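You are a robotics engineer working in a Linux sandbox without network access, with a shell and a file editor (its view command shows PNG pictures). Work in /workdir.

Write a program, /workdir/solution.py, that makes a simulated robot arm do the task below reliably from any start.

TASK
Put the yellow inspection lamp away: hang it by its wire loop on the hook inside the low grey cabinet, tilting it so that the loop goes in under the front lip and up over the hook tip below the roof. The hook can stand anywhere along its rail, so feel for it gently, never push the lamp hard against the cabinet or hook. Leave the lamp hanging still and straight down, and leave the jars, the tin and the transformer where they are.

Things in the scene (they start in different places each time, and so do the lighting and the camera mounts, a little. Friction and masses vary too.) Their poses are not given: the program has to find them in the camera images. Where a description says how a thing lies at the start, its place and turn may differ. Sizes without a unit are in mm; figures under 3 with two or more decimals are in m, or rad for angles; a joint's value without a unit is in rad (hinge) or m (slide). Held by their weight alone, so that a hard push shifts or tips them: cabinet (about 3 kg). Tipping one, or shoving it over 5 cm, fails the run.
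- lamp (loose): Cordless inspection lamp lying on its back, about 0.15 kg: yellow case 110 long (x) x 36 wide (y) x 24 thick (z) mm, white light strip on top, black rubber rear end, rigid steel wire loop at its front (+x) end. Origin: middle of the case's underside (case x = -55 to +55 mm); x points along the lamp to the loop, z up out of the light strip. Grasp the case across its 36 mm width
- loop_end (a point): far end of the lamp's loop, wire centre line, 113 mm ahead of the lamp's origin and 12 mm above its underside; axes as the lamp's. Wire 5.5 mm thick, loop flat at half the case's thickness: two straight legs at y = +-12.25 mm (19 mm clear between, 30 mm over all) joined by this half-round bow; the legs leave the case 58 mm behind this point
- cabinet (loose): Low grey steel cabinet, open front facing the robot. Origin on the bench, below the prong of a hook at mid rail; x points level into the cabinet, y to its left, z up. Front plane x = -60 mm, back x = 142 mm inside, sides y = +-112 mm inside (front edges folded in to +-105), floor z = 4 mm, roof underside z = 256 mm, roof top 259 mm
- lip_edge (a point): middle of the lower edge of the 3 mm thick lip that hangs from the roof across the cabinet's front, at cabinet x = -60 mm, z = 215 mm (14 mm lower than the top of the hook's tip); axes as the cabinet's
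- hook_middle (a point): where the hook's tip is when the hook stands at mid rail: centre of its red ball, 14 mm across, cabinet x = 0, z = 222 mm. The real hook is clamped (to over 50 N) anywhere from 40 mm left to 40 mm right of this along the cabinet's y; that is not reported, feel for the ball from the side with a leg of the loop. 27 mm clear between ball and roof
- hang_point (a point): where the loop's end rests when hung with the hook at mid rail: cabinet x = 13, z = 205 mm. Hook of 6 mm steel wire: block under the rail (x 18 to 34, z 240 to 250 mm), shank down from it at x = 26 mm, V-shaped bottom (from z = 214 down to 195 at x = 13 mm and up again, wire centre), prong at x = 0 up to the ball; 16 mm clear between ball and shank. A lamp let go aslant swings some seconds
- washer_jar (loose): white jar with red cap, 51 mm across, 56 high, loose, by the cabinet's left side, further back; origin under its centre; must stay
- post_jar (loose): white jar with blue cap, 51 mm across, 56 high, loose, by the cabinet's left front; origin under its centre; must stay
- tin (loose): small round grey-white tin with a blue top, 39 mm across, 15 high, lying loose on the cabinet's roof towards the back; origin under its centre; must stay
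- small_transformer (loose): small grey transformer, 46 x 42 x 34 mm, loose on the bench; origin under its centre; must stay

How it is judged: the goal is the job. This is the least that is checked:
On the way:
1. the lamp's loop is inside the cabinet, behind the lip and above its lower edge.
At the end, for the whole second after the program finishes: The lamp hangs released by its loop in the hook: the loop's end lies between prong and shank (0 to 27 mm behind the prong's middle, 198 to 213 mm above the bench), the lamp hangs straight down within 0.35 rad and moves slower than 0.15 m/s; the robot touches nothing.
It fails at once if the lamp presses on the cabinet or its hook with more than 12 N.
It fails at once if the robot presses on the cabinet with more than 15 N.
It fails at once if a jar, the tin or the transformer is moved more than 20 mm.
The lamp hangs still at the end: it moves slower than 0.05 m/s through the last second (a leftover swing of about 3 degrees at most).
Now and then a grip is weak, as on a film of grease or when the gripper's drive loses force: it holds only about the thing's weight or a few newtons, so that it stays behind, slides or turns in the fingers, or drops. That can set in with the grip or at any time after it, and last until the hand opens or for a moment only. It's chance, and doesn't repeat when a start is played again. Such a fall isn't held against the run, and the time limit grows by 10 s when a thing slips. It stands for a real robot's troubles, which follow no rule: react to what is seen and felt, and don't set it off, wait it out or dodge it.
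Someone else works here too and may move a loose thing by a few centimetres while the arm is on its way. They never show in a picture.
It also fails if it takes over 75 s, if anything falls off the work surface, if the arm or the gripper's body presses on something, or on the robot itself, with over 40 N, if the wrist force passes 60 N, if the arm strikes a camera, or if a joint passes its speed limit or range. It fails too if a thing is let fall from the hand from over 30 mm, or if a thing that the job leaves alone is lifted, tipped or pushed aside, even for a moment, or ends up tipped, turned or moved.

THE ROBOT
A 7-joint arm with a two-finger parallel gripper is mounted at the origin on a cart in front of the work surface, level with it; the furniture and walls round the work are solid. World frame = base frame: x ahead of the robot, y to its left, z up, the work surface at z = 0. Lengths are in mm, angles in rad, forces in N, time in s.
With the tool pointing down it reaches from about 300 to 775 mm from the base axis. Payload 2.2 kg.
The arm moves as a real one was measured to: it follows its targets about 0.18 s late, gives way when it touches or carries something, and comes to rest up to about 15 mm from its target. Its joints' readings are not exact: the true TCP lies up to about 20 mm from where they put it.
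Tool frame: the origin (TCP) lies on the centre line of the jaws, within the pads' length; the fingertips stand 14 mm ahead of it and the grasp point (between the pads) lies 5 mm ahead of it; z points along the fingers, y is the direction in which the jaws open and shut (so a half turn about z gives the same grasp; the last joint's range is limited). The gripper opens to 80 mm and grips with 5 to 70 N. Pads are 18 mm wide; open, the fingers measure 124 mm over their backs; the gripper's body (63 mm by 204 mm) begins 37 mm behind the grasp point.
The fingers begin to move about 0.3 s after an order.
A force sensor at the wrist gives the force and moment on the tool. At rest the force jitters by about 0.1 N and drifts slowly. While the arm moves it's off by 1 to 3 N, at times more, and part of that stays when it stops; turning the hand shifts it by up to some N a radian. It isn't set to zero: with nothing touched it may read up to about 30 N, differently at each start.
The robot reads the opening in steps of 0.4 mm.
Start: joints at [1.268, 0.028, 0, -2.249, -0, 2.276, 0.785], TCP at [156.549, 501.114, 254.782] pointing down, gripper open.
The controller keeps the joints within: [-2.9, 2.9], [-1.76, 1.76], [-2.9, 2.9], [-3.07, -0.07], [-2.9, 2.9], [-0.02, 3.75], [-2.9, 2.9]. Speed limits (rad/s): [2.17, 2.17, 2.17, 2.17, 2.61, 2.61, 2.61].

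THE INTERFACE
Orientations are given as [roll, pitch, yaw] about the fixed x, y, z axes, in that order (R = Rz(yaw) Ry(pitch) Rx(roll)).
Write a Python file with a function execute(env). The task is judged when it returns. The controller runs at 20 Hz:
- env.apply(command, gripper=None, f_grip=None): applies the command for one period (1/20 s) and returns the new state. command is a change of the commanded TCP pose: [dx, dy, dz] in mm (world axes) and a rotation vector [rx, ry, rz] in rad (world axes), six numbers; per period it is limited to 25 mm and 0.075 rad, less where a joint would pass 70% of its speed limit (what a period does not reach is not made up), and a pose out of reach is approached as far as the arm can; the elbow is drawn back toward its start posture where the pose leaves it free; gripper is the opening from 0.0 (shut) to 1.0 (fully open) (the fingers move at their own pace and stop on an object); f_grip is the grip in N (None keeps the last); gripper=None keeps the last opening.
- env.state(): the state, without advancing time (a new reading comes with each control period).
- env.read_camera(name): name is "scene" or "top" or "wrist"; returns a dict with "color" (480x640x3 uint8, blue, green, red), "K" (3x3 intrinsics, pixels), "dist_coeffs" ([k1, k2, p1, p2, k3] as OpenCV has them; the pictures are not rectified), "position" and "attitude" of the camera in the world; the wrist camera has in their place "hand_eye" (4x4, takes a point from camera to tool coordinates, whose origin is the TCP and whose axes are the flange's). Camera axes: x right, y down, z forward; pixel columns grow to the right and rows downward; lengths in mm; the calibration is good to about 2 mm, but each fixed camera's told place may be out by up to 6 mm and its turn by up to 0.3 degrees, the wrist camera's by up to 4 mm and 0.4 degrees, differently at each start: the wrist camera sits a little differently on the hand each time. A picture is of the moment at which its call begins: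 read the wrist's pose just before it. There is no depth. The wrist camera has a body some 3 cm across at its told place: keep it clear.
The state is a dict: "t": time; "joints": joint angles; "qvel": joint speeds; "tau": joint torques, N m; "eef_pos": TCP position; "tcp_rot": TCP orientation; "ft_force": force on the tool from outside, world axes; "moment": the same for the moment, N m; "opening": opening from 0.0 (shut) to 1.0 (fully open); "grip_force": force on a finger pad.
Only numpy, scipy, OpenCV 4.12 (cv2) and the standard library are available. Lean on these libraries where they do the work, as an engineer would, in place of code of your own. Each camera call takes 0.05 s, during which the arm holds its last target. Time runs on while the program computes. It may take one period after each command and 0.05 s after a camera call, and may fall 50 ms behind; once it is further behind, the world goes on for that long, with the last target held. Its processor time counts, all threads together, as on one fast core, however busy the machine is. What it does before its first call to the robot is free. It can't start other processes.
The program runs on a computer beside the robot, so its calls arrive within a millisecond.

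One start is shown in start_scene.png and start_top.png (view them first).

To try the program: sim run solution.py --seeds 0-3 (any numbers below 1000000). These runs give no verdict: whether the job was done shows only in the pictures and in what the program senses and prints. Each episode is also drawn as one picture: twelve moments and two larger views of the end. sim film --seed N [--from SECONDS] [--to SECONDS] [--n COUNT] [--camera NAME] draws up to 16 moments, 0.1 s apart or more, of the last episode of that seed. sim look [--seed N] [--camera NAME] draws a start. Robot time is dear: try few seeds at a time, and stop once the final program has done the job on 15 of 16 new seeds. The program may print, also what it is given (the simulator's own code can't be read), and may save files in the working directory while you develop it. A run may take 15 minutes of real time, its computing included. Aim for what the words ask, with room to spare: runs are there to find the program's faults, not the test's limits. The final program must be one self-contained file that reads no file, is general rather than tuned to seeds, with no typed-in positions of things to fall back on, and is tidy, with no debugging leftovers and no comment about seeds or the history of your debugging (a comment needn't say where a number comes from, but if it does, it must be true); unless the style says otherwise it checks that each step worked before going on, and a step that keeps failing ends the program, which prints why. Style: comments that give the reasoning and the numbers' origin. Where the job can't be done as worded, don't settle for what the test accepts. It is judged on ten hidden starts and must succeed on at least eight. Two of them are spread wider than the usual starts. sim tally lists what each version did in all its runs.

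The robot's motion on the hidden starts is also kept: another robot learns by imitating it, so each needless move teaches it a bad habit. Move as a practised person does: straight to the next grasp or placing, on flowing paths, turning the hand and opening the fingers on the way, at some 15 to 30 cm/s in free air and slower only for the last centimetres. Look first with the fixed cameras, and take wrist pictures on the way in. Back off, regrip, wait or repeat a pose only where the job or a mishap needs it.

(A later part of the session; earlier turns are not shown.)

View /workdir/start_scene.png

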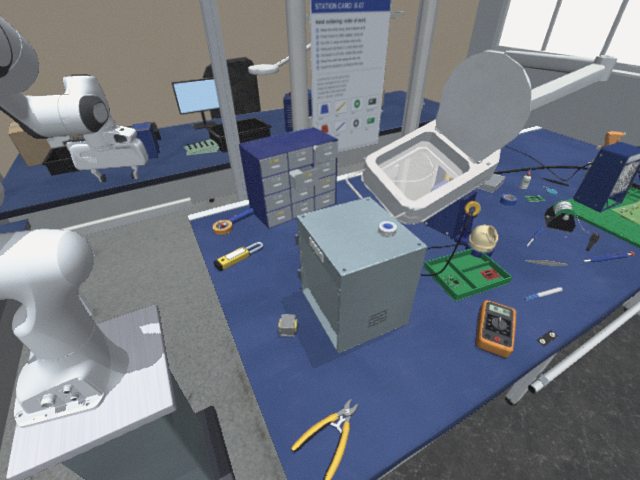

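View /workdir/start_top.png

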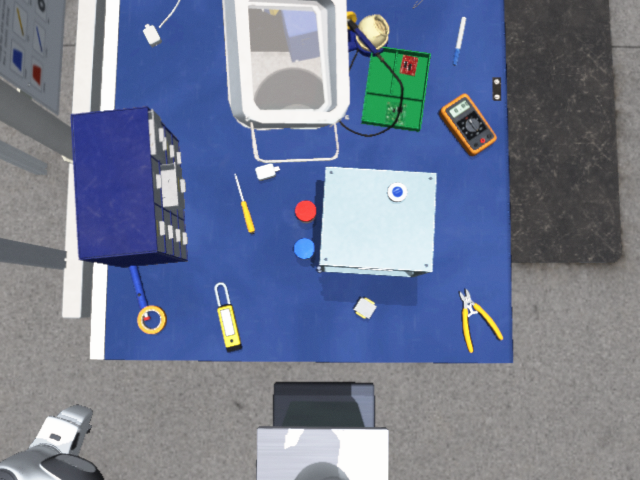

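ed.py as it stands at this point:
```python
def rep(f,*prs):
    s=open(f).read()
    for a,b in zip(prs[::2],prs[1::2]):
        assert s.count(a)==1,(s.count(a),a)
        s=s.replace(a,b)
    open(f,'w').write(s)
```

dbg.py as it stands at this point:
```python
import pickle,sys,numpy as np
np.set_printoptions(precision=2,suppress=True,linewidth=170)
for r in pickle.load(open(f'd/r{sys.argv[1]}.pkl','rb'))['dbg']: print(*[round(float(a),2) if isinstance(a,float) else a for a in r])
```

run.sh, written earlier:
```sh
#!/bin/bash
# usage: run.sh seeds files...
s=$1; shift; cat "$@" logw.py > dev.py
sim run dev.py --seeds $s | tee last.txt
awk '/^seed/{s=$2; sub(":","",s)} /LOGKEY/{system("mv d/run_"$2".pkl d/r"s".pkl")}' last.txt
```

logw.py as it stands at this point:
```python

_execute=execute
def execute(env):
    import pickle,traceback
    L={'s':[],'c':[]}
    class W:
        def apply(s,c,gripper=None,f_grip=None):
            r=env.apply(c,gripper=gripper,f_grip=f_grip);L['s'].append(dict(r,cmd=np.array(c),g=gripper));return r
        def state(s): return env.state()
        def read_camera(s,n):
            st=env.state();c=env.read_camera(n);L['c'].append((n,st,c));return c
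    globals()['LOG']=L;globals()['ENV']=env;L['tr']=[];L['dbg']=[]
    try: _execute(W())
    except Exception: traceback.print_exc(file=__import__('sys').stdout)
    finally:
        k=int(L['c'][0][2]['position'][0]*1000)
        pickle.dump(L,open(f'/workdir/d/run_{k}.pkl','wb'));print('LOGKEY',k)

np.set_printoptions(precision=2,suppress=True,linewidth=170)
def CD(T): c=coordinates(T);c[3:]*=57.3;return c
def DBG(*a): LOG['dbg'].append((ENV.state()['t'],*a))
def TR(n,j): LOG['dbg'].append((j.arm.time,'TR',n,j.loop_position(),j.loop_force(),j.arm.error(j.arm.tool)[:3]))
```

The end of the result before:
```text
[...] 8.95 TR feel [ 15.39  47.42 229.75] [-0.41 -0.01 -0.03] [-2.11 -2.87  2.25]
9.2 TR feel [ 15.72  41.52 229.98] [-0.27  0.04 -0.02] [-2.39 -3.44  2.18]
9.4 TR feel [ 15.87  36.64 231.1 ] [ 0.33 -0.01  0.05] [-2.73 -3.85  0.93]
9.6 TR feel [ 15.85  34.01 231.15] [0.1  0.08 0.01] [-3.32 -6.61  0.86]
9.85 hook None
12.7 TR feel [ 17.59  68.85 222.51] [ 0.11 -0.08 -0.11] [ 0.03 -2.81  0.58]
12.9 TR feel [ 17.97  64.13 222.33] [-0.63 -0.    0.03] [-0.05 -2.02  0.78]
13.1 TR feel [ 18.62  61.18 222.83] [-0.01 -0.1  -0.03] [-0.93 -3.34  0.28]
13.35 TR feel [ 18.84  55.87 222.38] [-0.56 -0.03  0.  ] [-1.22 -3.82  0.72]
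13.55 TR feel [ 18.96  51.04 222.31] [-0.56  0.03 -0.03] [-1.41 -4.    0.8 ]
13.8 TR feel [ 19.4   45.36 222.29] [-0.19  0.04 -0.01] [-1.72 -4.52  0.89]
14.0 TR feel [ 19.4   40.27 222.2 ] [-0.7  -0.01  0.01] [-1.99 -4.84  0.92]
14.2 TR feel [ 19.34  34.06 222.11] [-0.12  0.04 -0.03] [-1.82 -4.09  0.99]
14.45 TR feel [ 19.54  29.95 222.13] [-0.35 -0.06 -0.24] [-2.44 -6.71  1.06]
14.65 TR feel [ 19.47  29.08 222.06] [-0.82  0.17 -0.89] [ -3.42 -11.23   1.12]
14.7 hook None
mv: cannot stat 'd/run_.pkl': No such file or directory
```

```bash
cd /workdir; ls -la d/run_*; rm d/run_*; python3 - <<'E'
from ed import rep
rep('logw.py',"L['c'].append((n,st,c));return c","(__import__('sys')._getframe(2).f_code.co_name!='hanging_lamp' or round(st['t']*20)%80<2) and L['c'].append((n,st,c));return c",
"        pickle.dump(L,","        L['c']=L['c'][:2]+L['c'][2:][-62:]\n        pickle.dump(L,")
E
./run.sh 5 p1.py p2.py p3.py; python3 dbg.py 5 | grep -v 'held' | awk '!/TR feel|TR in|swing|cab/||NR%4==0'
```

View /workdir/pics/film_12_2.png

```text
-rw-r--r-- 1 agent agent 67108864 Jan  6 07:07 d/run_473599.pkl
seed 5: ran (48.17 s, 0.12 s of it while the program computed)
  peaks (forces smoothed over 0.04 s; joint_speed as a share of its limit): {'wrist_N': 2.95, 'joint_speed': 0.66}
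  printed:
    The loop is not in the hook; feeling for it again.
    The loop is not in the hook; feeling for it again.
    Stopped: the lamp has come to rest, but not straight below the hook.
    LOGKEY 463936
seed 5 drawn, picture: /workdir/pics/film_13_5.png
1 run
0.1 pads [ 3.59  0.72  1.68 -0.05  0.    0.05] 0.96
2.5 lamp [537.02 120.27  21.11   0.14  -0.93 -21.03] 0.98 [0.38 0.16 0.74]
2.75 lamp [536.82 119.4   20.84   0.37  -1.   -21.02] 1.0 [0.25 0.09 0.59]
3.0 lamp [536.54 118.71  20.2    0.55  -0.92 -21.03] 1.0 [0.23 0.09 0.87]
3.25 lamp [536.15 118.33  19.2    0.61  -0.87 -21.  ] 1.0 [0.19 0.1  0.84]
3.5 lamp [535.51 118.12  18.69   0.68  -0.76 -21.  ] 1.0 [0.13 0.13 0.71]
3.75 lamp [535.23 117.93  18.58   0.77  -0.6  -20.98] 1.0 [0.12 0.13 0.66]
5.2 closed (-42.0, np.float64(0.5934119456780721), 0) 35.39 [-0.34  1.05 -0.57  0.03 -0.01 -0.03]
5.25 grasp [-1.81 -0.    1.09 -0.   -0.14 -0.  ] [-1.66  0.23 -0.86  0.   -0.14 -0.  ] [-1.63  0.32 -1.8   0.    0.65 -0.01]
5.4 TR in 0.3 [-11.17 375.88  13.07] [ 0.37 -0.54  0.06] [-3.28 -1.66 11.92]
5.65 TR in 0.6 [ -9.45 376.35  21.62] [ 0.6  -0.41  0.11] [-8.74 -1.32 36.61]
5.9 TR in 1.0 [ -9.66 377.47  59.26] [ 0.34 -0.01  0.07] [-13.84  -1.69  35.03]
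6.15 TR in 1.2 [-17.47 373.4   99.28] [0.3  0.06 0.08] [-19.36 -13.71  31.5 ]
6.4 TR in 1.4 [-30.75 351.86 133.76] [-0.05  0.38 -0.05] [-28.45 -33.36  39.92]
6.65 TR in 1.6 [-48.17 301.53 176.81] [-0.23  0.26 -0.16] [-32.46 -37.51  37.01]
6.9 TR in 1.8 [-71.65 239.87 216.89] [-0.36  0.26 -0.32] [-23.76 -32.02  25.19]
7.1 TR in 2.0 [-104.71  198.39  230.6 ] [-0.51  0.   -0.5 ] [ -1.53 -28.07  15.72]
7.3 TR in 2.3 [-106.37  171.72  243.02] [ 0.27 -0.17  0.3 ] [  7.18 -32.69  -2.69]
7.45 TR in 2.5 [-107.66  153.72  247.88] [-0.07 -0.03 -0.08] [ 11.   -42.03 -19.13]
7.75 cab [ 613.45 -303.72   10.36   -0.69   -0.71   -8.29] 1.0 [4.77 5.13 4.55]
7.9 TR in 3.1 [-96.47  87.35 210.13] [ 0.08 -0.19  0.09] [ 19.64 -20.53 -13.94]
8.15 TR in 3.8 [-76.17  72.81 197.22] [ 0.02 -0.1   0.02] [24.46 -9.17 -0.98]
8.35 TR in 4.1 [-53.86  72.7  199.04] [-0.03  0.19 -0.04] [16.53 -7.61 -0.83]
8.55 TR in 4.3 [-35.32  69.4  197.12] [-0.01  0.06 -0.01] [13.   -4.56  4.93]
8.7 TR in 4.4 [-24.02  66.96 199.26] [-0.36 -0.19 -0.42] [13.02 -2.39  8.79]
9.0 cab [ 606.61 -301.36   14.59   -0.9    -1.32   -7.94] 0.93 [0.34 0.36 0.53]
9.15 TR in 4.7 [  2.03  65.82 216.75] [ 0.05 -0.03  0.06] [ 7.57 -0.35  8.86]
9.35 TR in 4.9 [  9.27  66.36 222.5 ] [-0.67 -0.19 -0.85] [4.36 0.15 8.23]
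9.55 TR in 5.0 [ 13.85  67.03 226.76] [-0.16  0.17 -0.2 ] [0.32 0.22 5.14]
9.7 TR in 5.0 [ 14.71  65.55 227.55] [-0.23 -0.25 -0.29] [-0.41  1.73  4.45]
10.0 cab [ 606.46 -302.37   14.69   -0.96   -1.49   -7.91] 0.9 [0.17 0.14 0.28]
10.15 TR in 5.0 [ 14.56  62.64 227.06] [-0.14  0.25 -0.18] [-0.06  4.5   4.87]
10.35 TR in 5.0 [ 14.54  61.46 227.17] [-0.19 -0.55 -0.22] [0.1  5.66 4.75]
10.55 TR in 5.0 [ 14.75  61.43 227.99] [-0.18  0.32 -0.23] [-0.06  5.71  3.95]
10.7 TR in 5.0 [ 14.77  60.85 228.61] [-0.18 -0.25 -0.22] [0.04 6.35 3.31]
11.0 cab [ 606.36 -302.67   14.61   -1.03   -1.52   -7.94] 0.9 [0.17 0.14 0.25]
11.15 TR in 5.0 [ 14.75  59.66 229.66] [-0.32  0.28 -0.41] [0.2  7.43 2.21]
11.35 TR in 5.0 [ 14.8   59.1  229.88] [-0.46 -0.38 -0.57] [0.24 7.96 1.99]
11.55 TR in 5.0 [ 15.02  59.52 230.17] [-0.11  0.26 -0.14] [-0.05  7.64  1.66]
11.7 TR in 5.0 [ 15.13  59.24 230.54] [-0.3  -0.08 -0.37] [-0.1   7.86  1.37]
11.95 TR feel [ 15.42  59.15 230.93] [ 0.13 -0.13  0.16] [-0.64  6.06  1.  ]
12.15 TR feel [ 15.55  59.27 231.22] [ 0.32 -0.24  0.41] [-1.32  2.12  0.74]
12.35 cab [ 606.29 -302.84   14.51   -1.05   -1.52   -7.96] 0.89 [0.16 0.14 0.23]
12.55 TR feel [ 14.9   55.78 231.75] [-0.14 -0.03 -0.18] [-1.24 -2.16  0.29]
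12.75 TR feel [ 14.52  52.87 232.69] [-0.24  0.1  -0.3 ] [-0.99 -3.23 -0.63]
12.95 cab [ 606.16 -302.69   14.4    -1.05   -1.52   -7.96] 0.87 [0.16 0.14 0.23]
13.15 TR feel [ 13.79  47.94 233.66] [ 0.    0.27 -0.01] [-0.63 -6.27 -1.5 ]
13.35 TR feel [ 13.22  45.89 233.61] [0.27 0.27 0.32] [-0.41 -8.66 -1.42]
13.55 cab [ 606.02 -302.68   14.31   -1.06   -1.51   -7.96] 0.85 [0.17 0.13 0.23]
13.75 TR feel [ 11.65  40.89 232.82] [0.2  0.22 0.24] [  0.64 -12.4   -0.5 ]
13.95 TR feel [ 10.39  37.06 231.59] [0.15 0.22 0.18] [  1.72 -13.4    0.76]
14.15 cab [ 605.81 -302.6    14.19   -1.07   -1.48   -7.96] 0.86 [0.17 0.11 0.21]
14.25 hook 9.05
14.3 TR over 0.2 [ 10.11  27.11 230.9 ] [ 0.31 -0.23  0.4 ] [-0.08  4.43 -0.51]
14.35 TR over 0.5 [ 10.1   27.47 230.58] [ 0.01 -0.07  0.01] [-1.13  5.22  0.37]
14.4 TR over 0.7 [ 10.4   28.98 230.41] [ 0.    0.13 -0.01] [-2.98  5.    1.22]
14.45 TR over 1.0 [ 10.8   30.48 230.35] [-0.22  0.09 -0.28] [-4.99  4.33  1.9 ]
14.5 TR over 1.1 [ 11.34  32.23 230.49] [-0.05  0.24 -0.08] [-7.32  2.73  2.22]
14.55 cab [ 605.67 -302.78   14.15   -1.09   -1.45   -7.97] 0.85 [0.16 0.11 0.2 ]
14.6 TR over 1.3 [ 11.76  35.52 230.68] [0.2  0.09 0.25] [-11.31  -0.95   2.75]
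14.65 TR over 1.5 [ 11.33  36.76 230.27] [0.14 0.49 0.15] [-13.36  -2.98   3.58]
14.7 TR over 1.6 [ 10.4   36.67 229.11] [-0.08  0.13 -0.11] [-14.6   -3.96   5.15]
14.75 TR over 1.8 [  9.01  35.54 228.12] [0.11 0.21 0.12] [-14.86  -4.12   6.54]
14.8 TR over 1.9 [  7.15  33.61 227.17] [-0.11  0.11 -0.14] [-13.94  -3.66   7.91]
14.85 TR over 2.0 [  5.15  31.3  226.86] [ 0.14 -0.07  0.17] [-12.02  -2.95   8.64]
14.9 TR over 2.1 [  3.08  29.14 226.95] [-0.12  0.02 -0.15] [-9.82 -2.88  9.04]
14.95 cab [ 605.61 -302.59   14.11   -1.11   -1.44   -7.98] 0.86 [0.18 0.12 0.21]
15.0 TR over 2.3 [ -0.27  24.49 229.44] [-0.04  0.07 -0.05] [-5.95 -2.4   7.38]
15.05 TR over 2.4 [ -1.38  21.97 231.66] [ 0.07 -0.44  0.11] [-4.49 -2.59  5.66]
15.1 TR over 2.5 [ -2.28  19.89 233.81] [ 0.06 -0.29  0.1 ] [-3.23 -3.23  4.01]
15.15 TR over 2.6 [ -2.88  18.43 235.48] [ 0.04 -0.08  0.05] [-2.28 -4.3   2.8 ]
15.2 TR over 2.7 [ -3.33  16.72 236.96] [ 0.24 -0.44  0.34] [-1.36 -4.79  1.69]
15.25 TR over 2.8 [ -3.86  15.63 237.88] [-0.18  0.   -0.22] [-0.36 -5.45  1.07]
15.3 TR over 2.9 [ -4.32  14.14 238.43] [ 0.29 -0.38  0.39] [ 0.72 -5.05  0.69]
15.35 cab [ 605.06 -303.18   13.89   -1.16   -1.41   -8.01] 0.86 [0.2  0.12 0.21]
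15.4 TR over 3.1 [ -4.87  12.58 239.02] [-0.22 -0.43 -0.26] [ 2.6  -3.63  0.28]
15.45 TR over 3.2 [ -4.98  12.39 239.05] [ 0.2  -0.29  0.27] [ 3.45 -3.65  0.15]
15.5 TR over 3.3 [ -5.24  12.4  238.82] [ 0.02 -0.33  0.04] [ 4.57 -3.87  0.25]
15.55 TR over 3.4 [ -5.39  11.96 238.86] [ 0.09 -0.37  0.13] [ 5.77 -3.65  0.05]
15.6 TR over 3.5 [ -5.48  11.75 238.79] [ 0.22 -0.31  0.29] [ 6.94 -3.64 -0.06]
15.65 TR over 3.7 [ -5.56  11.42 238.87] [ 0.08 -0.4   0.12] [ 8.14 -3.5  -0.36]
15.7 TR over 3.8 [ -5.3   11.12 239.14] [-0.34 -0.26 -0.42] [ 9.   -3.35 -0.86]
15.75 cab [ 604.92 -303.4    13.8    -1.22   -1.38   -8.04] 0.87 [0.2  0.12 0.22]
15.8 TR over 3.9 [ -4.21  10.45 240.32] [-0.02  0.19 -0.03] [ 9.48 -2.8  -2.38]
15.85 TR over 4.1 [ -3.42   9.26 241.27] [-0.27 -0.1  -0.35] [ 9.76 -1.68 -3.67]
15.9 TR over 4.2 [ -2.61   8.56 242.53] [ 0.1  -0.59  0.14] [ 9.97 -1.03 -5.34]
15.95 TR over 4.3 [ -1.8    8.28 243.34] [-0.21 -0.26 -0.26] [10.14 -0.81 -6.64]
16.0 TR over 4.4 [ -0.91   8.6  243.96] [ 0.18 -0.56  0.24] [10.15 -1.17 -7.81]
16.05 TR over 4.5 [  0.1    8.83 243.9 ] [-0.05 -0.27 -0.06] [ 9.99 -1.41 -8.38]
16.1 TR over 4.6 [  1.03   9.25 243.47] [ 0.07 -0.4   0.09] [ 9.83 -1.82 -8.63]
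16.15 cab [ 604.63 -303.84   13.59   -1.27   -1.32   -8.08] 0.86 [0.19 0.11 0.21]
16.2 TR over 4.8 [  3.12  10.2  241.5 ] [ 0.13 -0.28  0.17] [ 8.66 -2.4  -7.64]
16.25 TR over 4.9 [  3.88  10.72 239.89] [-0.09 -0.24 -0.11] [ 8.37 -2.94 -6.86]
16.3 TR over 5.0 [  4.95  10.71 238.2 ] [ 0.02 -0.21  0.02] [ 7.69 -2.86 -6.04]
16.35 TR over 5.1 [  5.95  10.55 236.79] [-0.29 -0.01 -0.36] [ 6.98 -2.62 -5.57]
16.4 TR over 5.2 [  7.13  10.25 235.43] [ 0.   -0.34  0.  ] [ 6.1  -2.22 -5.39]
16.45 TR over 5.3 [  8.08   9.99 234.25] [ 0.16 -0.05  0.21] [ 5.44 -1.88 -5.55]
16.5 TR over 5.4 [  9.03   9.6  233.01] [ 0.01 -0.48  0.02] [ 4.78 -1.4  -5.75]
16.55 cab [ 604.56 -303.67   13.4    -1.31   -1.28   -8.09] 0.87 [0.18 0.11 0.2 ]
16.6 TR over 5.5 [ 10.39   8.57 230.88] [0.13 0.12 0.16] [ 3.8  -0.46 -5.73]
16.65 TR over 5.7 [ 11.15   7.68 229.87] [-0.   -0.57  0.  ] [ 3.34  0.56 -6.2 ]
16.7 TR over 5.8 [ 11.59   7.78 228.91] [ 0.26 -0.07  0.33] [ 3.03  0.52 -6.58]
16.75 TR over 5.9 [ 11.81   7.81 227.34] [-0.   -0.68  0.  ] [ 2.88  0.55 -6.14]
16.8 TR over 6.0 [ 12.12   8.05 226.16] [ 0.3  -0.2   0.38] [ 2.58  0.35 -5.85]
16.85 TR over 6.0 [ 12.37   8.12 224.59] [-0.08 -0.44 -0.09] [ 2.31  0.33 -4.93]
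16.9 TR over 6.1 [ 12.65   8.28 223.48] [0.32 0.   0.4 ] [ 1.97  0.24 -4.43]
16.95 cab [ 604.48 -303.6    13.36   -1.33   -1.27   -8.1 ] 0.86 [0.17 0.12 0.19]
17.0 TR over 6.1 [ 13.49   8.75 221.72] [-0.18 -0.48 -0.22] [ 0.99 -0.18 -3.52]
17.05 TR over 6.2 [ 14.18   9.74 221.24] [0.24 0.11 0.31] [ 0.11 -1.04 -3.61]
17.1 TR over 6.2 [ 14.43  10.13 220.17] [-0.19 -0.14 -0.24] [-0.26 -1.34 -3.1 ]
17.15 TR over 6.3 [ 14.68  10.07 219.77] [ 0.15 -0.08  0.2 ] [-0.58 -1.23 -3.25]
17.2 TR over 6.3 [ 14.82   9.73 219.08] [-0.66  0.23 -0.87] [-0.77 -0.84 -3.09]
17.25 TR over 6.4 [ 15.29   9.51 218.95] [ 0.11 -0.23  0.15] [-1.29 -0.55 -3.47]
17.3 TR over 6.4 [ 15.66   9.11 218.38] [-0.46 -0.11 -0.61] [-1.7  -0.08 -3.39]
17.35 cab [ 604.49 -303.2    13.31   -1.35   -1.27   -8.09] 0.86 [0.17 0.12 0.18]
17.4 TR over 6.5 [ 16.46   7.56 216.92] [ 0.01 -0.01  0.02] [-2.45  1.27 -2.6 ]
17.45 TR over 6.5 [ 16.3   6.5 215.5] [-0.77 -0.13 -1.07] [-2.27  2.45 -1.6 ]
17.5 TR over 6.6 [ 16.74   6.2  215.33] [ 0.16 -0.59  0.26] [-2.75  2.89 -1.83]
17.55 TR over 6.6 [ 17.11   6.34 214.75] [-0.65 -0.07 -0.95] [-3.25  2.86 -1.6 ]
17.6 TR over 6.7 [ 17.58   6.86 214.66] [-0.23 -0.28 -0.33] [-3.87  2.45 -1.8 ]
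17.65 TR over 6.7 [ 17.91   7.45 214.06] [-0.52  0.05 -0.81] [-4.38  1.96 -1.46]
17.7 TR over 6.8 [ 17.96   7.81 213.87] [-0.27 -0.32 -0.41] [-4.55  1.64 -1.49]
17.75 cab [ 603.95 -303.48   13.04   -1.4    -1.24   -8.11] 0.86 [0.16 0.14 0.15]
17.8 TR over 6.8 [ 17.83   8.16 213.55] [-0.31 -0.17 -0.51] [-4.3   1.38 -1.22]
17.85 TR over 6.9 [ 17.06   8.53 213.28] [-0.42 -0.14 -0.7 ] [-3.72  0.89 -1.11]
17.9 TR over 6.9 [ 16.72   8.94 212.47] [-0.49  0.49 -0.85] [-3.54  0.45 -0.41]
17.95 TR over 7.0 [ 16.13   8.82 212.62] [-0.38 -0.34 -0.65] [-2.99  0.48 -0.62]
18.0 TR over 7.0 [ 15.79   9.29 212.48] [-0.43  0.34 -0.76] [-2.75 -0.04 -0.48]
18.05 TR seat [ 15.23  10.11 212.79] [ 0.01 -0.63  0.04] [-2.3  -0.95 -0.79]
18.1 TR seat [ 14.97  11.16 212.55] [-0.04  0.19 -0.07] [-2.2  -2.01 -0.63]
18.15 TR seat [ 14.54  12.29 212.89] [ 0.04 -0.42  0.07] [-1.93 -3.21 -1.1 ]
18.2 TR seat [ 14.39  13.16 212.72] [-0.08  0.06 -0.14] [-1.9  -4.09 -1.13]
18.25 TR seat [ 14.05  13.98 213.04] [ 0.07 -0.17  0.14] [-1.67 -4.96 -1.71]
18.3 TR seat [ 13.92  14.31 212.81] [-0.12 -0.2  -0.22] [-1.58 -5.31 -1.8 ]
18.35 TR seat [ 13.44  14.74 213.  ] [0.08 0.   0.15] [-1.17 -5.82 -2.36]
18.4 TR seat [ 13.24  14.78 212.66] [-0.16 -0.23 -0.29] [-0.97 -5.89 -2.44]
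18.45 TR seat [ 12.66  14.97 212.66] [0.01 0.07 0.01] [-0.42 -6.17 -2.89]
18.5 TR seat [ 12.41  14.85 212.15] [-0.19 -0.17 -0.34] [-0.16 -6.09 -2.88]
18.55 TR seat [ 11.89  14.77 212.1 ] [-0.17  0.05 -0.31] [ 0.38 -6.1  -3.36]
18.6 TR seat [ 11.68  14.62 211.55] [-0.18 -0.09 -0.33] [ 0.6  -5.98 -3.37]
18.65 TR seat [ 11.25  14.36 211.36] [-0.43  0.07 -0.79] [ 1.06 -5.8  -3.76]
18.7 TR seat [ 11.07  14.27 210.75] [-0.25 -0.   -0.46] [ 1.26 -5.73 -3.75]
18.75 TR seat [ 10.8   14.05 210.37] [-0.15 -0.01 -0.28] [ 1.56 -5.56 -3.99]
18.8 TR seat [ 10.59  13.93 209.6 ] [-0.08  0.09 -0.15] [ 1.78 -5.47 -3.85]
18.85 TR seat [ 10.36  13.65 209.07] [ 0.17 -0.39  0.32] [ 2.04 -5.23 -3.95]
18.9 TR seat [ 10.11  13.58 208.13] [0.03 0.41 0.06] [ 2.29 -5.19 -3.65]
18.95 TR seat [  9.86  13.22 207.42] [ 0.07 -0.28  0.13] [ 2.59 -4.87 -3.58]
19.0 TR seat [  9.58  13.14 206.4 ] [-0.1   0.46 -0.18] [ 2.86 -4.82 -3.19]
19.05 TR seat [  9.38  12.74 205.74] [-0.13 -0.36 -0.24] [ 3.12 -4.44 -3.17]
19.1 TR seat [  9.14  12.62 204.7 ] [-0.15  0.62 -0.28] [ 3.36 -4.35 -2.73]
19.15 TR seat [  8.98  12.18 204.09] [-0.17 -0.32 -0.31] [ 3.58 -3.94 -2.72]
19.2 TR seat [  8.96  12.02 203.22] [0.26 0.4  0.48] [ 3.61 -3.77 -2.42]
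19.25 TR seat [  8.83  11.61 202.64] [-0.16 -0.29 -0.28] [ 3.79 -3.38 -2.39]
19.3 TR seat [  9.06  11.44 201.88] [0.31 0.33 0.56] [ 3.59 -3.18 -2.16]
19.35 TR seat [  9.    11.07 201.47] [-0.25 -0.1  -0.46] [ 3.69 -2.83 -2.23]
19.4 TR seat [  9.38  11.01 200.86] [0.14 0.08 0.26] [ 3.33 -2.71 -2.07]
19.45 TR seat [  9.33  10.65 200.49] [-0.29 -0.2  -0.53] [ 3.42 -2.36 -2.1 ]
19.5 TR seat [  9.73  10.62 199.98] [-0.   -0.23 -0.01] [ 3.03 -2.26 -1.95]
19.55 TR seat [  9.72  10.33 199.64] [-0.29 -0.12 -0.52] [ 3.08 -1.98 -1.92]
19.6 TR seat [ 10.09  10.3  199.11] [ 0.03 -0.12  0.05] [ 2.7  -1.89 -1.64]
19.65 TR seat [ 10.13  10.07 198.88] [-0.26 -0.01 -0.47] [ 2.7  -1.66 -1.61]
19.7 TR seat [ 10.48  10.04 198.39] [ 0.05 -0.04  0.1 ] [ 2.35 -1.57 -1.24]
19.75 TR seat [ 10.52   9.82 198.16] [-0.2  -0.03 -0.36] [ 2.33 -1.34 -1.08]
19.8 TR seat [ 10.88   9.84 197.77] [0.07 0.05 0.13] [ 1.97 -1.3  -0.7 ]
19.85 TR seat [ 10.93   9.64 197.63] [-0.2  -0.14 -0.36] [ 1.95 -1.09 -0.57]
19.9 TR seat [ 11.27   9.72 197.32] [ 0.03 -0.03  0.05] [ 1.59 -1.11 -0.26]
19.95 TR seat [ 11.32   9.53 197.26] [-0.14 -0.19 -0.26] [ 1.57 -0.91 -0.2 ]
20.0 TR seat [ 11.62   9.56 197.05] [0.07 0.03 0.13] [ 1.27 -0.89  0.  ]
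20.05 TR seat [ 11.66   9.3  197.06] [-0.12 -0.25 -0.21] [ 1.27 -0.64 -0.02]
20.1 seat False False [ 11.66   9.3  197.06] [ 12.75   9.52 196.2 ] 8.85
27.0 TR feel [ 12.04  44.61 230.05] [-0.22  0.73 -0.3 ] [ 1.87 -0.23  2.  ]
27.05 hook 22.61
27.1 TR over 0.2 [ 12.51  44.65 230.3 ] [0.11 0.64 0.12] [-0.84  0.35 -0.11]
27.2 TR over 0.5 [ 10.83  44.74 228.84] [-0.02 -0.03 -0.03] [-1.96  1.33  1.39]
27.25 TR over 0.7 [ 10.85  45.47 228.46] [0.04 0.53 0.04] [-3.29  1.7   2.52]
27.3 TR over 0.8 [ 10.9   45.47 228.56] [-0.22 -0.36 -0.27] [-4.73  2.59  3.09]
27.35 TR over 1.0 [ 10.91  45.6  228.49] [0.06 0.49 0.07] [-6.1   2.91  3.71]
27.4 TR over 1.2 [ 10.9   45.36 228.64] [-0.21 -0.39 -0.26] [-7.71  3.11  4.03]
27.45 TR over 1.3 [ 10.92  45.41 228.9 ] [-0.02  0.58 -0.04] [-9.79  2.68  4.24]
27.5 TR over 1.5 [ 10.87  44.97 229.48] [ 0.11 -0.3   0.15] [-11.88   2.44   4.09]
27.6 TR over 1.7 [  9.26  43.18 230.79] [-0.08  0.37 -0.12] [-13.14   2.49   3.44]
27.65 TR over 1.8 [  7.96  41.55 231.77] [ 0.15 -0.44  0.21] [-13.17   2.77   2.88]
27.7 TR over 2.0 [  6.3   40.9  232.35] [0.03 0.58 0.01] [-12.33   1.95   2.76]
27.75 TR over 2.1 [  4.29  40.25 232.81] [-0.16 -0.17 -0.2 ] [-10.46   0.92   2.78]
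27.8 TR over 2.2 [  2.42  40.13 233.16] [-0.05  0.7  -0.1 ] [-8.73 -1.13  2.97]
27.85 TR over 2.3 [  0.64  39.46 233.77] [-0.2  -0.12 -0.25] [-6.95 -3.02  2.92]
27.9 TR over 2.4 [ -0.61  39.11 234.41] [-0.11  0.71 -0.18] [-5.71 -5.38  2.86]
28.0 TR over 2.5 [ -1.92  37.35 235.87] [0.09 0.06 0.11] [-4.03 -7.67  2.05]
28.05 TR over 2.6 [ -2.1  36.8 236.2] [-0.21  0.94 -0.32] [-3.64 -9.51  2.22]
28.1 TR over 2.7 [ -2.62  34.74 236.85] [0.19 0.13 0.23] [-2.6  -9.56  1.94]
28.15 TR over 2.9 [ -3.37  32.52 237.07] [-0.01  0.62 -0.05] [-1.23 -8.97  1.98]
28.2 TR over 3.0 [ -4.25  29.77 237.51] [-0.21  0.08 -0.28] [ 0.47 -7.19  1.66]
28.25 TR over 3.1 [ -5.14  27.31 237.52] [0.1  0.47 0.11] [ 2.26 -5.04  1.63]
28.3 TR over 3.2 [ -5.87  25.2  237.88] [-0.11 -0.21 -0.13] [ 4.04 -3.17  1.21]
28.4 TR over 3.4 [ -6.35  22.61 238.91] [-0.18  0.29 -0.24] [ 6.55 -0.88  0.12]
28.45 TR over 3.5 [ -6.64  21.38 239.79] [-0.19 -0.52 -0.22] [ 7.99  0.11 -0.97]
28.5 TR over 3.6 [ -6.28  21.32 240.  ] [-0.09  0.32 -0.13] [ 8.68  0.05 -1.39]
28.55 TR over 3.7 [ -5.94  21.58 240.45] [ 0.13 -0.16  0.17] [ 9.37 -0.34 -2.06]
28.6 TR over 3.8 [ -5.38  22.12 240.52] [-0.43  0.61 -0.59] [ 9.78 -0.96 -2.38]
28.65 TR over 3.9 [ -4.7   22.47 241.19] [-0.05 -0.08 -0.06] [10.04 -1.36 -3.3 ]
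28.7 TR over 4.0 [ -3.77  22.91 241.64] [-0.33  0.59 -0.45] [ 9.93 -1.79 -4.03]
28.8 TR over 4.2 [ -1.58  24.28 242.2 ] [-0.25 -0.07 -0.32] [ 9.01 -2.71 -5.18]
28.85 TR over 4.3 [  0.    25.15 241.98] [0.36 0.36 0.45] [ 8.2  -3.58 -5.45]
28.9 TR over 4.4 [  1.06  25.19 242.23] [-0.08 -0.24 -0.09] [ 8.04 -3.68 -6.27]
28.95 TR over 4.5 [  2.13  25.12 241.95] [-0.1   0.49 -0.14] [ 7.84 -3.63 -6.64]
29.0 TR over 4.6 [  2.99  24.78 241.48] [-0.18 -0.29 -0.23] [ 7.82 -3.33 -6.87]
29.05 TR over 4.7 [  4.09  24.78 240.4 ] [-0.11  0.46 -0.16] [ 7.41 -3.28 -6.55]
29.1 TR over 4.8 [  5.09  24.46 239.41] [-0.23 -0.25 -0.29] [ 7.04 -2.92 -6.35]
29.2 TR over 5.0 [  7.25  24.   237.38] [0.02 0.06 0.02] [ 5.52 -2.24 -5.51]
29.25 TR over 5.1 [  7.93  23.64 236.52] [-0.08 -0.15 -0.1 ] [ 5.17 -1.83 -5.67]
29.3 TR over 5.2 [  8.9   23.85 235.1 ] [0.16 0.32 0.2 ] [ 4.42 -1.94 -5.46]
29.35 TR over 5.3 [  9.63  23.93 233.97] [-0.17 -0.26 -0.22] [ 3.92 -1.95 -5.69]
29.4 TR over 5.4 [ 10.55  24.21 232.5 ] [-0.09  0.19 -0.12] [ 3.19 -2.13 -5.67]
29.45 TR over 5.5 [ 11.1   24.33 231.33] [-0.4   0.14 -0.52] [ 2.82 -2.21 -5.97]
29.5 TR over 5.6 [ 11.84  24.56 229.74] [-0.17  0.14 -0.22] [ 2.21 -2.35 -5.82]
29.6 TR over 5.8 [ 12.97  25.09 226.49] [-0.2  -0.03 -0.26] [ 1.2  -2.67 -4.45]
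29.65 TR over 5.9 [ 13.95  25.75 224.48] [0.02 0.51 0.01] [ 0.18 -3.18 -3.52]
29.7 TR over 6.0 [ 14.19  25.75 223.33] [ 0.26 -0.2   0.33] [-0.05 -3.15 -3.17]
29.75 TR over 6.0 [ 14.34  25.45 221.8 ] [-0.22  0.21 -0.28] [-0.19 -2.81 -2.28]
29.8 TR over 6.1 [ 14.44  25.13 221.15] [ 0.22 -0.09  0.28] [-0.27 -2.48 -2.23]
29.85 TR over 6.1 [ 14.66  24.89 220.11] [-0.12  0.26 -0.16] [-0.5  -2.19 -1.8 ]
29.9 TR over 6.2 [ 14.88  24.58 219.98] [ 0.28 -0.12  0.36] [-0.73 -1.86 -2.25]
30.0 TR over 6.3 [ 15.63  23.   220.28] [-0.04  0.31 -0.06] [-1.31 -0.5  -3.32]
30.05 TR over 6.3 [ 15.91  22.02 220.93] [ 0.25 -0.39  0.34] [-1.52  0.57 -4.56]
30.1 TR over 6.3 [ 15.96  21.99 220.  ] [-0.92  0.3  -1.22] [-1.67  0.7  -4.16]
30.15 TR over 6.4 [ 16.44  21.74 219.81] [ 0.38 -0.06  0.52] [-2.2   1.06 -4.49]
30.2 TR over 6.4 [ 16.69  21.84 218.57] [-0.81 -0.09 -1.09] [-2.58  1.06 -3.72]
30.25 TR over 6.5 [ 17.28  21.71 218.14] [0.47 0.04 0.65] [-3.26  1.31 -3.74]
30.3 TR over 6.5 [ 17.68  21.76 216.83] [-0.76 -0.09 -1.05] [-3.79  1.37 -2.85]
30.4 TR over 6.6 [ 18.33  22.33 213.92] [-0. -0. -0.] [-4.63  1.01 -0.52]
30.45 TR over 6.7 [ 18.33  22.91 211.5 ] [-0.82 -0.09 -1.19] [-4.87  0.51  1.59]
30.5 TR over 6.7 [ 18.67  23.53 210.91] [0.34 0.08 0.5 ] [-5.41 -0.04  1.9 ]
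30.55 TR over 6.7 [ 18.75  23.54 209.7 ] [-0.82 -0.09 -1.24] [-5.6   0.    2.86]
30.6 TR over 6.8 [ 18.99  23.72 209.41] [0.22 0.08 0.34] [-5.95 -0.13  2.93]
30.65 TR over 6.8 [ 18.93  23.71 208.3 ] [-0.99 -0.17 -1.55] [-5.97 -0.1   3.87]
30.7 TR over 6.9 [ 19.07  23.73 208.28] [0.12 0.05 0.18] [-6.17 -0.09  3.75]
30.8 TR over 7.0 [ 19.42  23.11 208.92] [-0.57 -0.04 -0.95] [-6.13  0.46  3.18]
30.85 TR over 7.0 [ 19.22  22.48 210.09] [-0.29 -0.01 -0.49] [-5.93  1.05  1.92]
30.9 TR seat [ 18.8   21.71 209.78] [-0.74 -0.09 -1.27] [-5.4   1.76  2.19]
30.95 TR seat [ 18.33  20.86 210.07] [-0.15 -0.1  -0.26] [-4.82  2.53  1.79]
31.0 TR seat [ 17.96  20.59 209.5 ] [-0.81 -0.09 -1.41] [-4.43  2.76  2.18]
31.05 TR seat [ 17.62  20.29 210.08] [-0.07 -0.16 -0.13] [-4.04  2.98  1.38]
31.1 TR seat [ 17.45  20.59 210.02] [-0.78 -0.11 -1.37] [-3.91  2.66  1.17]
31.15 TR seat [ 17.29  20.85 210.78] [-0.03 -0.22 -0.06] [-3.77  2.35  0.08]
31.2 TR seat [ 17.14  21.32 210.62] [-0.74 -0.03 -1.32] [-3.69  1.85 -0.13]
31.25 TR seat [ 16.86  21.7  211.08] [-0.   -0.36 -0.  ] [-3.46  1.42 -1.  ]
31.3 TR seat [ 16.55  22.09 210.64] [-0.69 -0.14 -1.23] [-3.21  0.99 -1.02]
31.35 TR seat [ 16.07  22.25 210.77] [-0.05 -0.17 -0.1 ] [-2.75  0.75 -1.63]
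31.4 TR seat [ 15.74  22.53 210.21] [-0.66 -0.01 -1.18] [-2.48  0.44 -1.59]
31.45 TR seat [ 15.29  22.61 210.24] [-0.23 -0.53 -0.41] [-2.05  0.28 -2.17]
31.5 TR seat [ 14.97  22.86 209.59] [-0.62  0.05 -1.12] [-1.77 -0.01 -2.1 ]
31.55 TR seat [ 14.6   22.87 209.51] [-0.27 -0.76 -0.48] [-1.41 -0.08 -2.61]
31.6 TR seat [ 14.41  23.05 208.83] [-0.57  0.02 -1.03] [-1.25 -0.28 -2.54]
31.65 TR seat [ 14.14  23.04 208.6 ] [-0.27 -0.66 -0.48] [-0.99 -0.32 -2.93]
31.7 TR seat [ 13.95  23.17 207.75] [-0.63  0.2  -1.14] [-0.84 -0.47 -2.72]
31.75 TR seat [ 13.72  23.09 207.41] [-0.26 -0.58 -0.47] [-0.6  -0.43 -3.02]
31.8 TR seat [ 13.51  23.22 206.44] [-0.67  0.14 -1.2 ] [-0.43 -0.57 -2.68]
31.85 TR seat [ 13.3   23.2  205.97] [-0.17 -0.56 -0.3 ] [-0.22 -0.57 -2.84]
31.9 TR seat [ 13.1   23.33 204.93] [-0.68  0.18 -1.23] [-0.06 -0.72 -2.41]
31.95 TR seat [ 12.93  23.21 204.46] [-0.03 -0.47 -0.05] [ 0.12 -0.63 -2.56]
32.0 TR seat [ 12.74  23.34 203.45] [-0.71  0.19 -1.27] [ 0.27 -0.77 -2.13]
32.05 TR seat [ 12.6   23.2  203.07] [ 0.05 -0.6   0.08] [ 0.42 -0.65 -2.33]
32.1 TR seat [ 12.43  23.38 202.1 ] [-0.61  0.19 -1.1 ] [ 0.55 -0.84 -1.9 ]
32.15 TR seat [ 12.31  23.22 201.77] [ 0.03 -0.6   0.05] [ 0.69 -0.7  -2.09]
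32.2 TR seat [ 12.14  23.33 200.88] [-0.61  0.21 -1.09] [ 0.82 -0.83 -1.67]
32.25 TR seat [ 12.07  23.21 200.64] [-0.06 -0.33 -0.11] [ 0.91 -0.71 -1.89]
32.3 TR seat [ 11.9   23.33 199.79] [-0.68  0.22 -1.23] [ 1.05 -0.84 -1.43]
32.35 TR seat [ 11.84  23.22 199.62] [-0.09 -0.45 -0.17] [ 1.11 -0.75 -1.62]
32.4 TR seat [ 11.72  23.27 198.94] [-0.7   0.37 -1.27] [ 1.22 -0.8  -1.24]
32.45 TR seat [ 11.68  23.17 198.82] [-0.12 -0.36 -0.22] [ 1.27 -0.71 -1.38]
32.5 TR seat [ 11.54  23.24 198.19] [-0.68  0.23 -1.22] [ 1.39 -0.78 -0.94]
32.55 TR seat [ 11.54  23.13 198.16] [-0.16 -0.29 -0.29] [ 1.41 -0.68 -1.05]
32.6 TR seat [ 11.43  23.17 197.67] [-0.63  0.34 -1.14] [ 1.5  -0.73 -0.61]
32.65 TR seat [ 11.45  23.12 197.7 ] [-0.34 -0.22 -0.62] [ 1.49 -0.67 -0.66]
32.7 TR seat [ 11.4   23.21 197.33] [-0.6   0.48 -1.09] [ 1.52 -0.76 -0.29]
32.75 TR seat [ 11.42  23.12 197.52] [-0.48 -0.18 -0.88] [ 1.51 -0.67 -0.47]
32.8 TR seat [ 11.37  23.23 197.19] [-0.61  0.36 -1.1 ] [ 1.54 -0.78 -0.14]
32.85 TR seat [ 11.39  23.13 197.38] [-0.44 -0.13 -0.81] [ 1.53 -0.68 -0.33]
32.9 TR seat [ 11.4   23.25 197.18] [-0.5   0.29 -0.91] [ 1.5  -0.8  -0.13]
32.95 TR seat [ 11.4   23.14 197.3 ] [-0.5  -0.16 -0.92] [ 1.53 -0.69 -0.25]
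33.0 TR seat [ 11.37  23.31 197.02] [-0.43  0.31 -0.79] [ 1.53 -0.85  0.03]
33.05 seat False False [ 11.37  23.31 197.02] [ 12.48  23.56 196.16] 22.68
39.65 TR feel [ 11.33  58.71 229.39] [-0.16 -0.21 -0.2 ] [ 1.21 -1.82  1.99]
39.75 hook 37.79
39.8 TR over 0.2 [ 12.19  59.08 229.95] [0.41 0.25 0.52] [-0.69  1.08 -0.63]
39.85 TR over 0.4 [ 12.19  58.76 230.12] [ 0.05 -0.35  0.07] [-1.56  2.2  -0.25]
39.9 TR over 0.6 [ 12.17  59.01 229.9 ] [0.06 0.42 0.06] [-2.89  2.99  0.7 ]
39.95 TR over 0.7 [ 12.17  59.03 229.9 ] [ 0.03 -0.45  0.05] [-4.4   3.96  1.48]
40.05 TR over 1.0 [ 12.28  58.83 230.32] [-0.1   0.01 -0.13] [-6.69  4.94  2.03]
40.1 TR over 1.2 [ 12.33  58.35 230.94] [-0.05 -0.43 -0.05] [-8.38  5.4   1.85]
40.15 TR over 1.3 [ 12.34  58.8  230.96] [0.09 0.46 0.1 ] [-10.57   4.6    2.27]
40.2 TR over 1.4 [ 11.96  58.92 231.  ] [-0.05 -0.4  -0.05] [-12.48   3.79   2.65]
40.25 TR over 1.6 [ 11.3   59.23 230.91] [0.17 0.38 0.2 ] [-14.06   2.51   3.15]
40.3 TR over 1.7 [  9.93  59.05 230.92] [ 0.04 -0.12  0.06] [-14.57   1.45   3.56]
40.35 TR over 1.9 [  8.31  59.21 231.  ] [0.04 0.31 0.03] [-14.32  -0.12   3.93]
40.45 TR over 2.1 [  4.35  58.96 231.55] [-0.14 -0.01 -0.18] [-10.97  -2.26   3.95]
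40.5 TR over 2.2 [  2.76  58.92 231.94] [-0.22  0.68 -0.32] [-9.55 -4.39  4.13]
40.55 TR over 2.3 [  1.13  57.69 233.07] [-0.07  0.15 -0.09] [-7.85 -5.74  3.57]
40.6 TR over 2.4 [ -0.16  56.34 233.99] [-0.16  0.68 -0.24] [-6.43 -7.14  3.22]
40.65 TR over 2.5 [ -1.35  54.22 235.41] [-0.42  0.19 -0.55] [-4.9  -7.83  2.33]
40.7 TR over 2.6 [ -2.08  51.93 236.49] [-0.07  0.56 -0.12] [-3.75 -8.18  1.72]
40.75 TR over 2.7 [ -2.86  49.11 237.63] [ 0.21 -0.22  0.29] [-2.38 -7.75  0.98]
40.85 TR over 2.8 [ -4.21  43.3  239.24] [-0.03  0.14 -0.04] [ 0.45 -4.77 -0.21]
40.9 TR over 3.0 [ -5.12  40.18 240.1 ] [ 0.06 -0.56  0.11] [ 2.18 -2.67 -0.97]
40.95 TR over 3.1 [ -5.78  38.23 240.08] [ 0.14 -0.12  0.19] [ 3.62 -0.99 -0.97]
41.0 TR over 3.2 [ -6.14  37.34 240.19] [ 0.02 -0.46  0.05] [ 4.81 -0.26 -1.13]
41.05 TR over 3.3 [ -6.28  37.24 239.96] [0.01 0.07 0.01] [ 5.83 -0.29 -0.99]
41.1 TR over 3.4 [ -6.22  37.66 240.09] [ 0.22 -0.21  0.29] [ 6.7  -0.85 -1.24]
41.15 TR over 3.5 [ -6.15  38.15 239.89] [-0.06  0.15 -0.09] [ 7.62 -1.47 -1.2 ]
41.25 TR over 3.7 [ -5.28  39.78 239.65] [-0.09  0.11 -0.12] [ 8.43 -3.02 -1.22]
41.3 TR over 3.8 [ -4.69  40.7  239.73] [0.26 0.17 0.32] [ 8.7  -4.05 -1.52]
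41.35 TR over 3.9 [ -4.05  40.87 240.54] [0.07 0.02 0.08] [ 8.98 -4.34 -2.58]
41.4 TR over 4.0 [ -3.26  40.83 241.25] [0.17 0.09 0.21] [ 9.06 -4.36 -3.58]
41.45 TR over 4.1 [ -2.47  40.54 242.25] [ 0.03 -0.32  0.05] [ 9.19 -4.13 -4.93]
41.5 TR over 4.2 [ -1.49  40.33 242.72] [0.24 0.07 0.31] [ 9.16 -3.95 -5.87]
41.55 TR over 4.4 [ -0.53  40.04 243.12] [ 0.08 -0.17  0.11] [ 9.16 -3.69 -6.8 ]
41.65 TR over 4.5 [  1.42  39.5  242.85] [-0.05  0.16 -0.07] [ 8.46 -3.07 -7.38]
41.7 TR over 4.6 [  2.26  39.1  242.41] [ 0.04 -0.4   0.07] [ 8.52 -2.68 -7.69]
41.75 TR over 4.7 [  3.43  39.16 241.18] [0.24 0.17 0.3 ] [ 8.08 -2.67 -7.24]
41.8 TR over 4.8 [  4.57  39.05 239.98] [ 0.03 -0.46  0.05] [ 7.56 -2.49 -6.85]
41.85 TR over 4.9 [  5.87  39.01 238.27] [0.2  0.1  0.25] [ 6.71 -2.31 -5.97]
41.9 TR over 5.1 [  7.    38.78 236.88] [ 0.   -0.37  0.01] [ 5.92 -1.96 -5.48]
41.95 TR over 5.2 [  8.27  38.79 235.22] [0.03 0.31 0.02] [ 4.92 -1.81 -4.92]
42.05 TR over 5.3 [ 10.46  39.48 231.87] [-0.06 -0.16 -0.08] [ 3.09 -2.08 -3.56]
42.1 TR over 5.4 [ 11.73  40.38 230.02] [-0.12  0.34 -0.16] [ 1.88 -2.85 -3.15]
42.15 TR over 5.5 [ 12.31  40.43 229.08] [ 0.01 -0.38  0.02] [ 1.48 -2.88 -3.68]
42.2 TR over 5.6 [ 12.76  40.3  227.82] [-0.09  0.35 -0.12] [ 1.2  -2.74 -3.85]
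42.25 TR over 5.7 [ 12.95  40.25 227.07] [ 0.27 -0.14  0.34] [ 1.14 -2.71 -4.43]
42.3 TR over 5.8 [ 13.23  40.19 225.79] [-0.17  0.14 -0.22] [ 0.96 -2.63 -4.32]
42.35 TR over 5.9 [ 13.37  40.08 224.91] [ 0.17 -0.25  0.22] [ 0.88 -2.51 -4.39]
42.45 TR over 6.0 [ 14.03  39.33 223.52] [-0.03  0.02 -0.03] [ 0.38 -1.88 -3.85]
42.5 TR over 6.1 [ 14.23  38.82 223.43] [ 0.04 -0.13  0.06] [ 0.22 -1.29 -4.42]
42.55 TR over 6.1 [ 14.42  38.58 222.22] [-0.11  0.14 -0.15] [ 0.   -0.96 -3.84]
42.6 TR over 6.2 [ 14.5   38.5  221.44] [ 0.17 -0.13  0.22] [-0.14 -0.83 -3.66]
42.65 TR over 6.2 [ 14.66  38.42 220.06] [-0.15  0.15 -0.2 ] [-0.37 -0.69 -2.86]
42.7 TR over 6.3 [ 14.95  38.38 219.58] [ 0.15 -0.23  0.21] [-0.74 -0.58 -2.93]
42.75 TR over 6.3 [ 15.2   38.37 218.54] [-0.77  0.21 -1.  ] [-1.08 -0.5  -2.42]
42.85 TR over 6.4 [ 15.88  38.18 216.45] [-0.    0.02 -0.01] [-1.9  -0.19 -1.17]
42.9 TR over 6.4 [ 16.03  38.33 214.46] [-1.1  -0.19 -1.45] [-2.2  -0.25  0.38]
42.95 TR over 6.5 [ 16.64  38.11 214.11] [0.25 0.2  0.34] [-2.88  0.08  0.29]
43.0 TR over 6.5 [ 17.09  38.16 213.21] [-0.83 -0.26 -1.13] [-3.45  0.12  0.79]
43.05 TR over 6.6 [ 17.79  38.22 213.06] [0.17 0.21 0.24] [-4.25  0.18  0.55]
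43.1 TR over 6.6 [ 18.18  38.24 212.07] [-0.82 -0.21 -1.16] [-4.75  0.25  1.2 ]
43.15 TR over 6.7 [ 18.68  38.54 211.52] [-0.    0.37 -0.02] [-5.38  0.04  1.43]
43.25 TR over 6.7 [ 19.68  38.64 210.5 ] [-0.24  0.11 -0.38] [-6.26  0.02  2.18]
43.3 TR over 6.8 [ 19.84  38.31 210.68] [-0.11  0.03 -0.17] [-6.51  0.4   1.73]
43.35 TR over 6.8 [ 19.65  37.62 209.99] [-0.79 -0.2  -1.25] [-6.37  1.1   2.2 ]
43.4 TR over 6.9 [ 19.56  37.11 209.85] [ 0.04 -0.06  0.07] [-6.29  1.61  2.17]
43.45 TR over 6.9 [ 19.24  36.59 208.99] [-1.02  0.   -1.68] [-5.98  2.12  2.92]
43.5 TR over 7.0 [ 19.    35.91 209.32] [-0.21 -0.34 -0.35] [-5.68  2.76  2.54]
43.55 TR over 7.0 [ 18.8   35.79 209.  ] [-0.92  0.03 -1.58] [-5.49  2.85  2.84]
43.65 TR seat [ 18.38  35.64 208.76] [0. 0. 0.] [-4.81  3.03  3.12]
43.7 TR seat [ 18.    35.59 207.97] [-0.32 -0.1  -0.55] [-4.45  3.04  3.78]
43.75 TR seat [ 17.62  35.45 208.92] [ 0.38 -0.23  0.68] [-4.03  3.09  2.63]
43.8 TR seat [ 17.53  35.63 209.15] [-0.37 -0.22 -0.65] [-3.96  2.9   2.15]
43.85 TR seat [ 17.44  35.89 210.21] [ 0.51 -0.11  0.92] [-3.89  2.59  0.79]
43.95 seat True False [ 17.38  36.29 210.22] [ 18.52  36.53 209.33] 37.79
```

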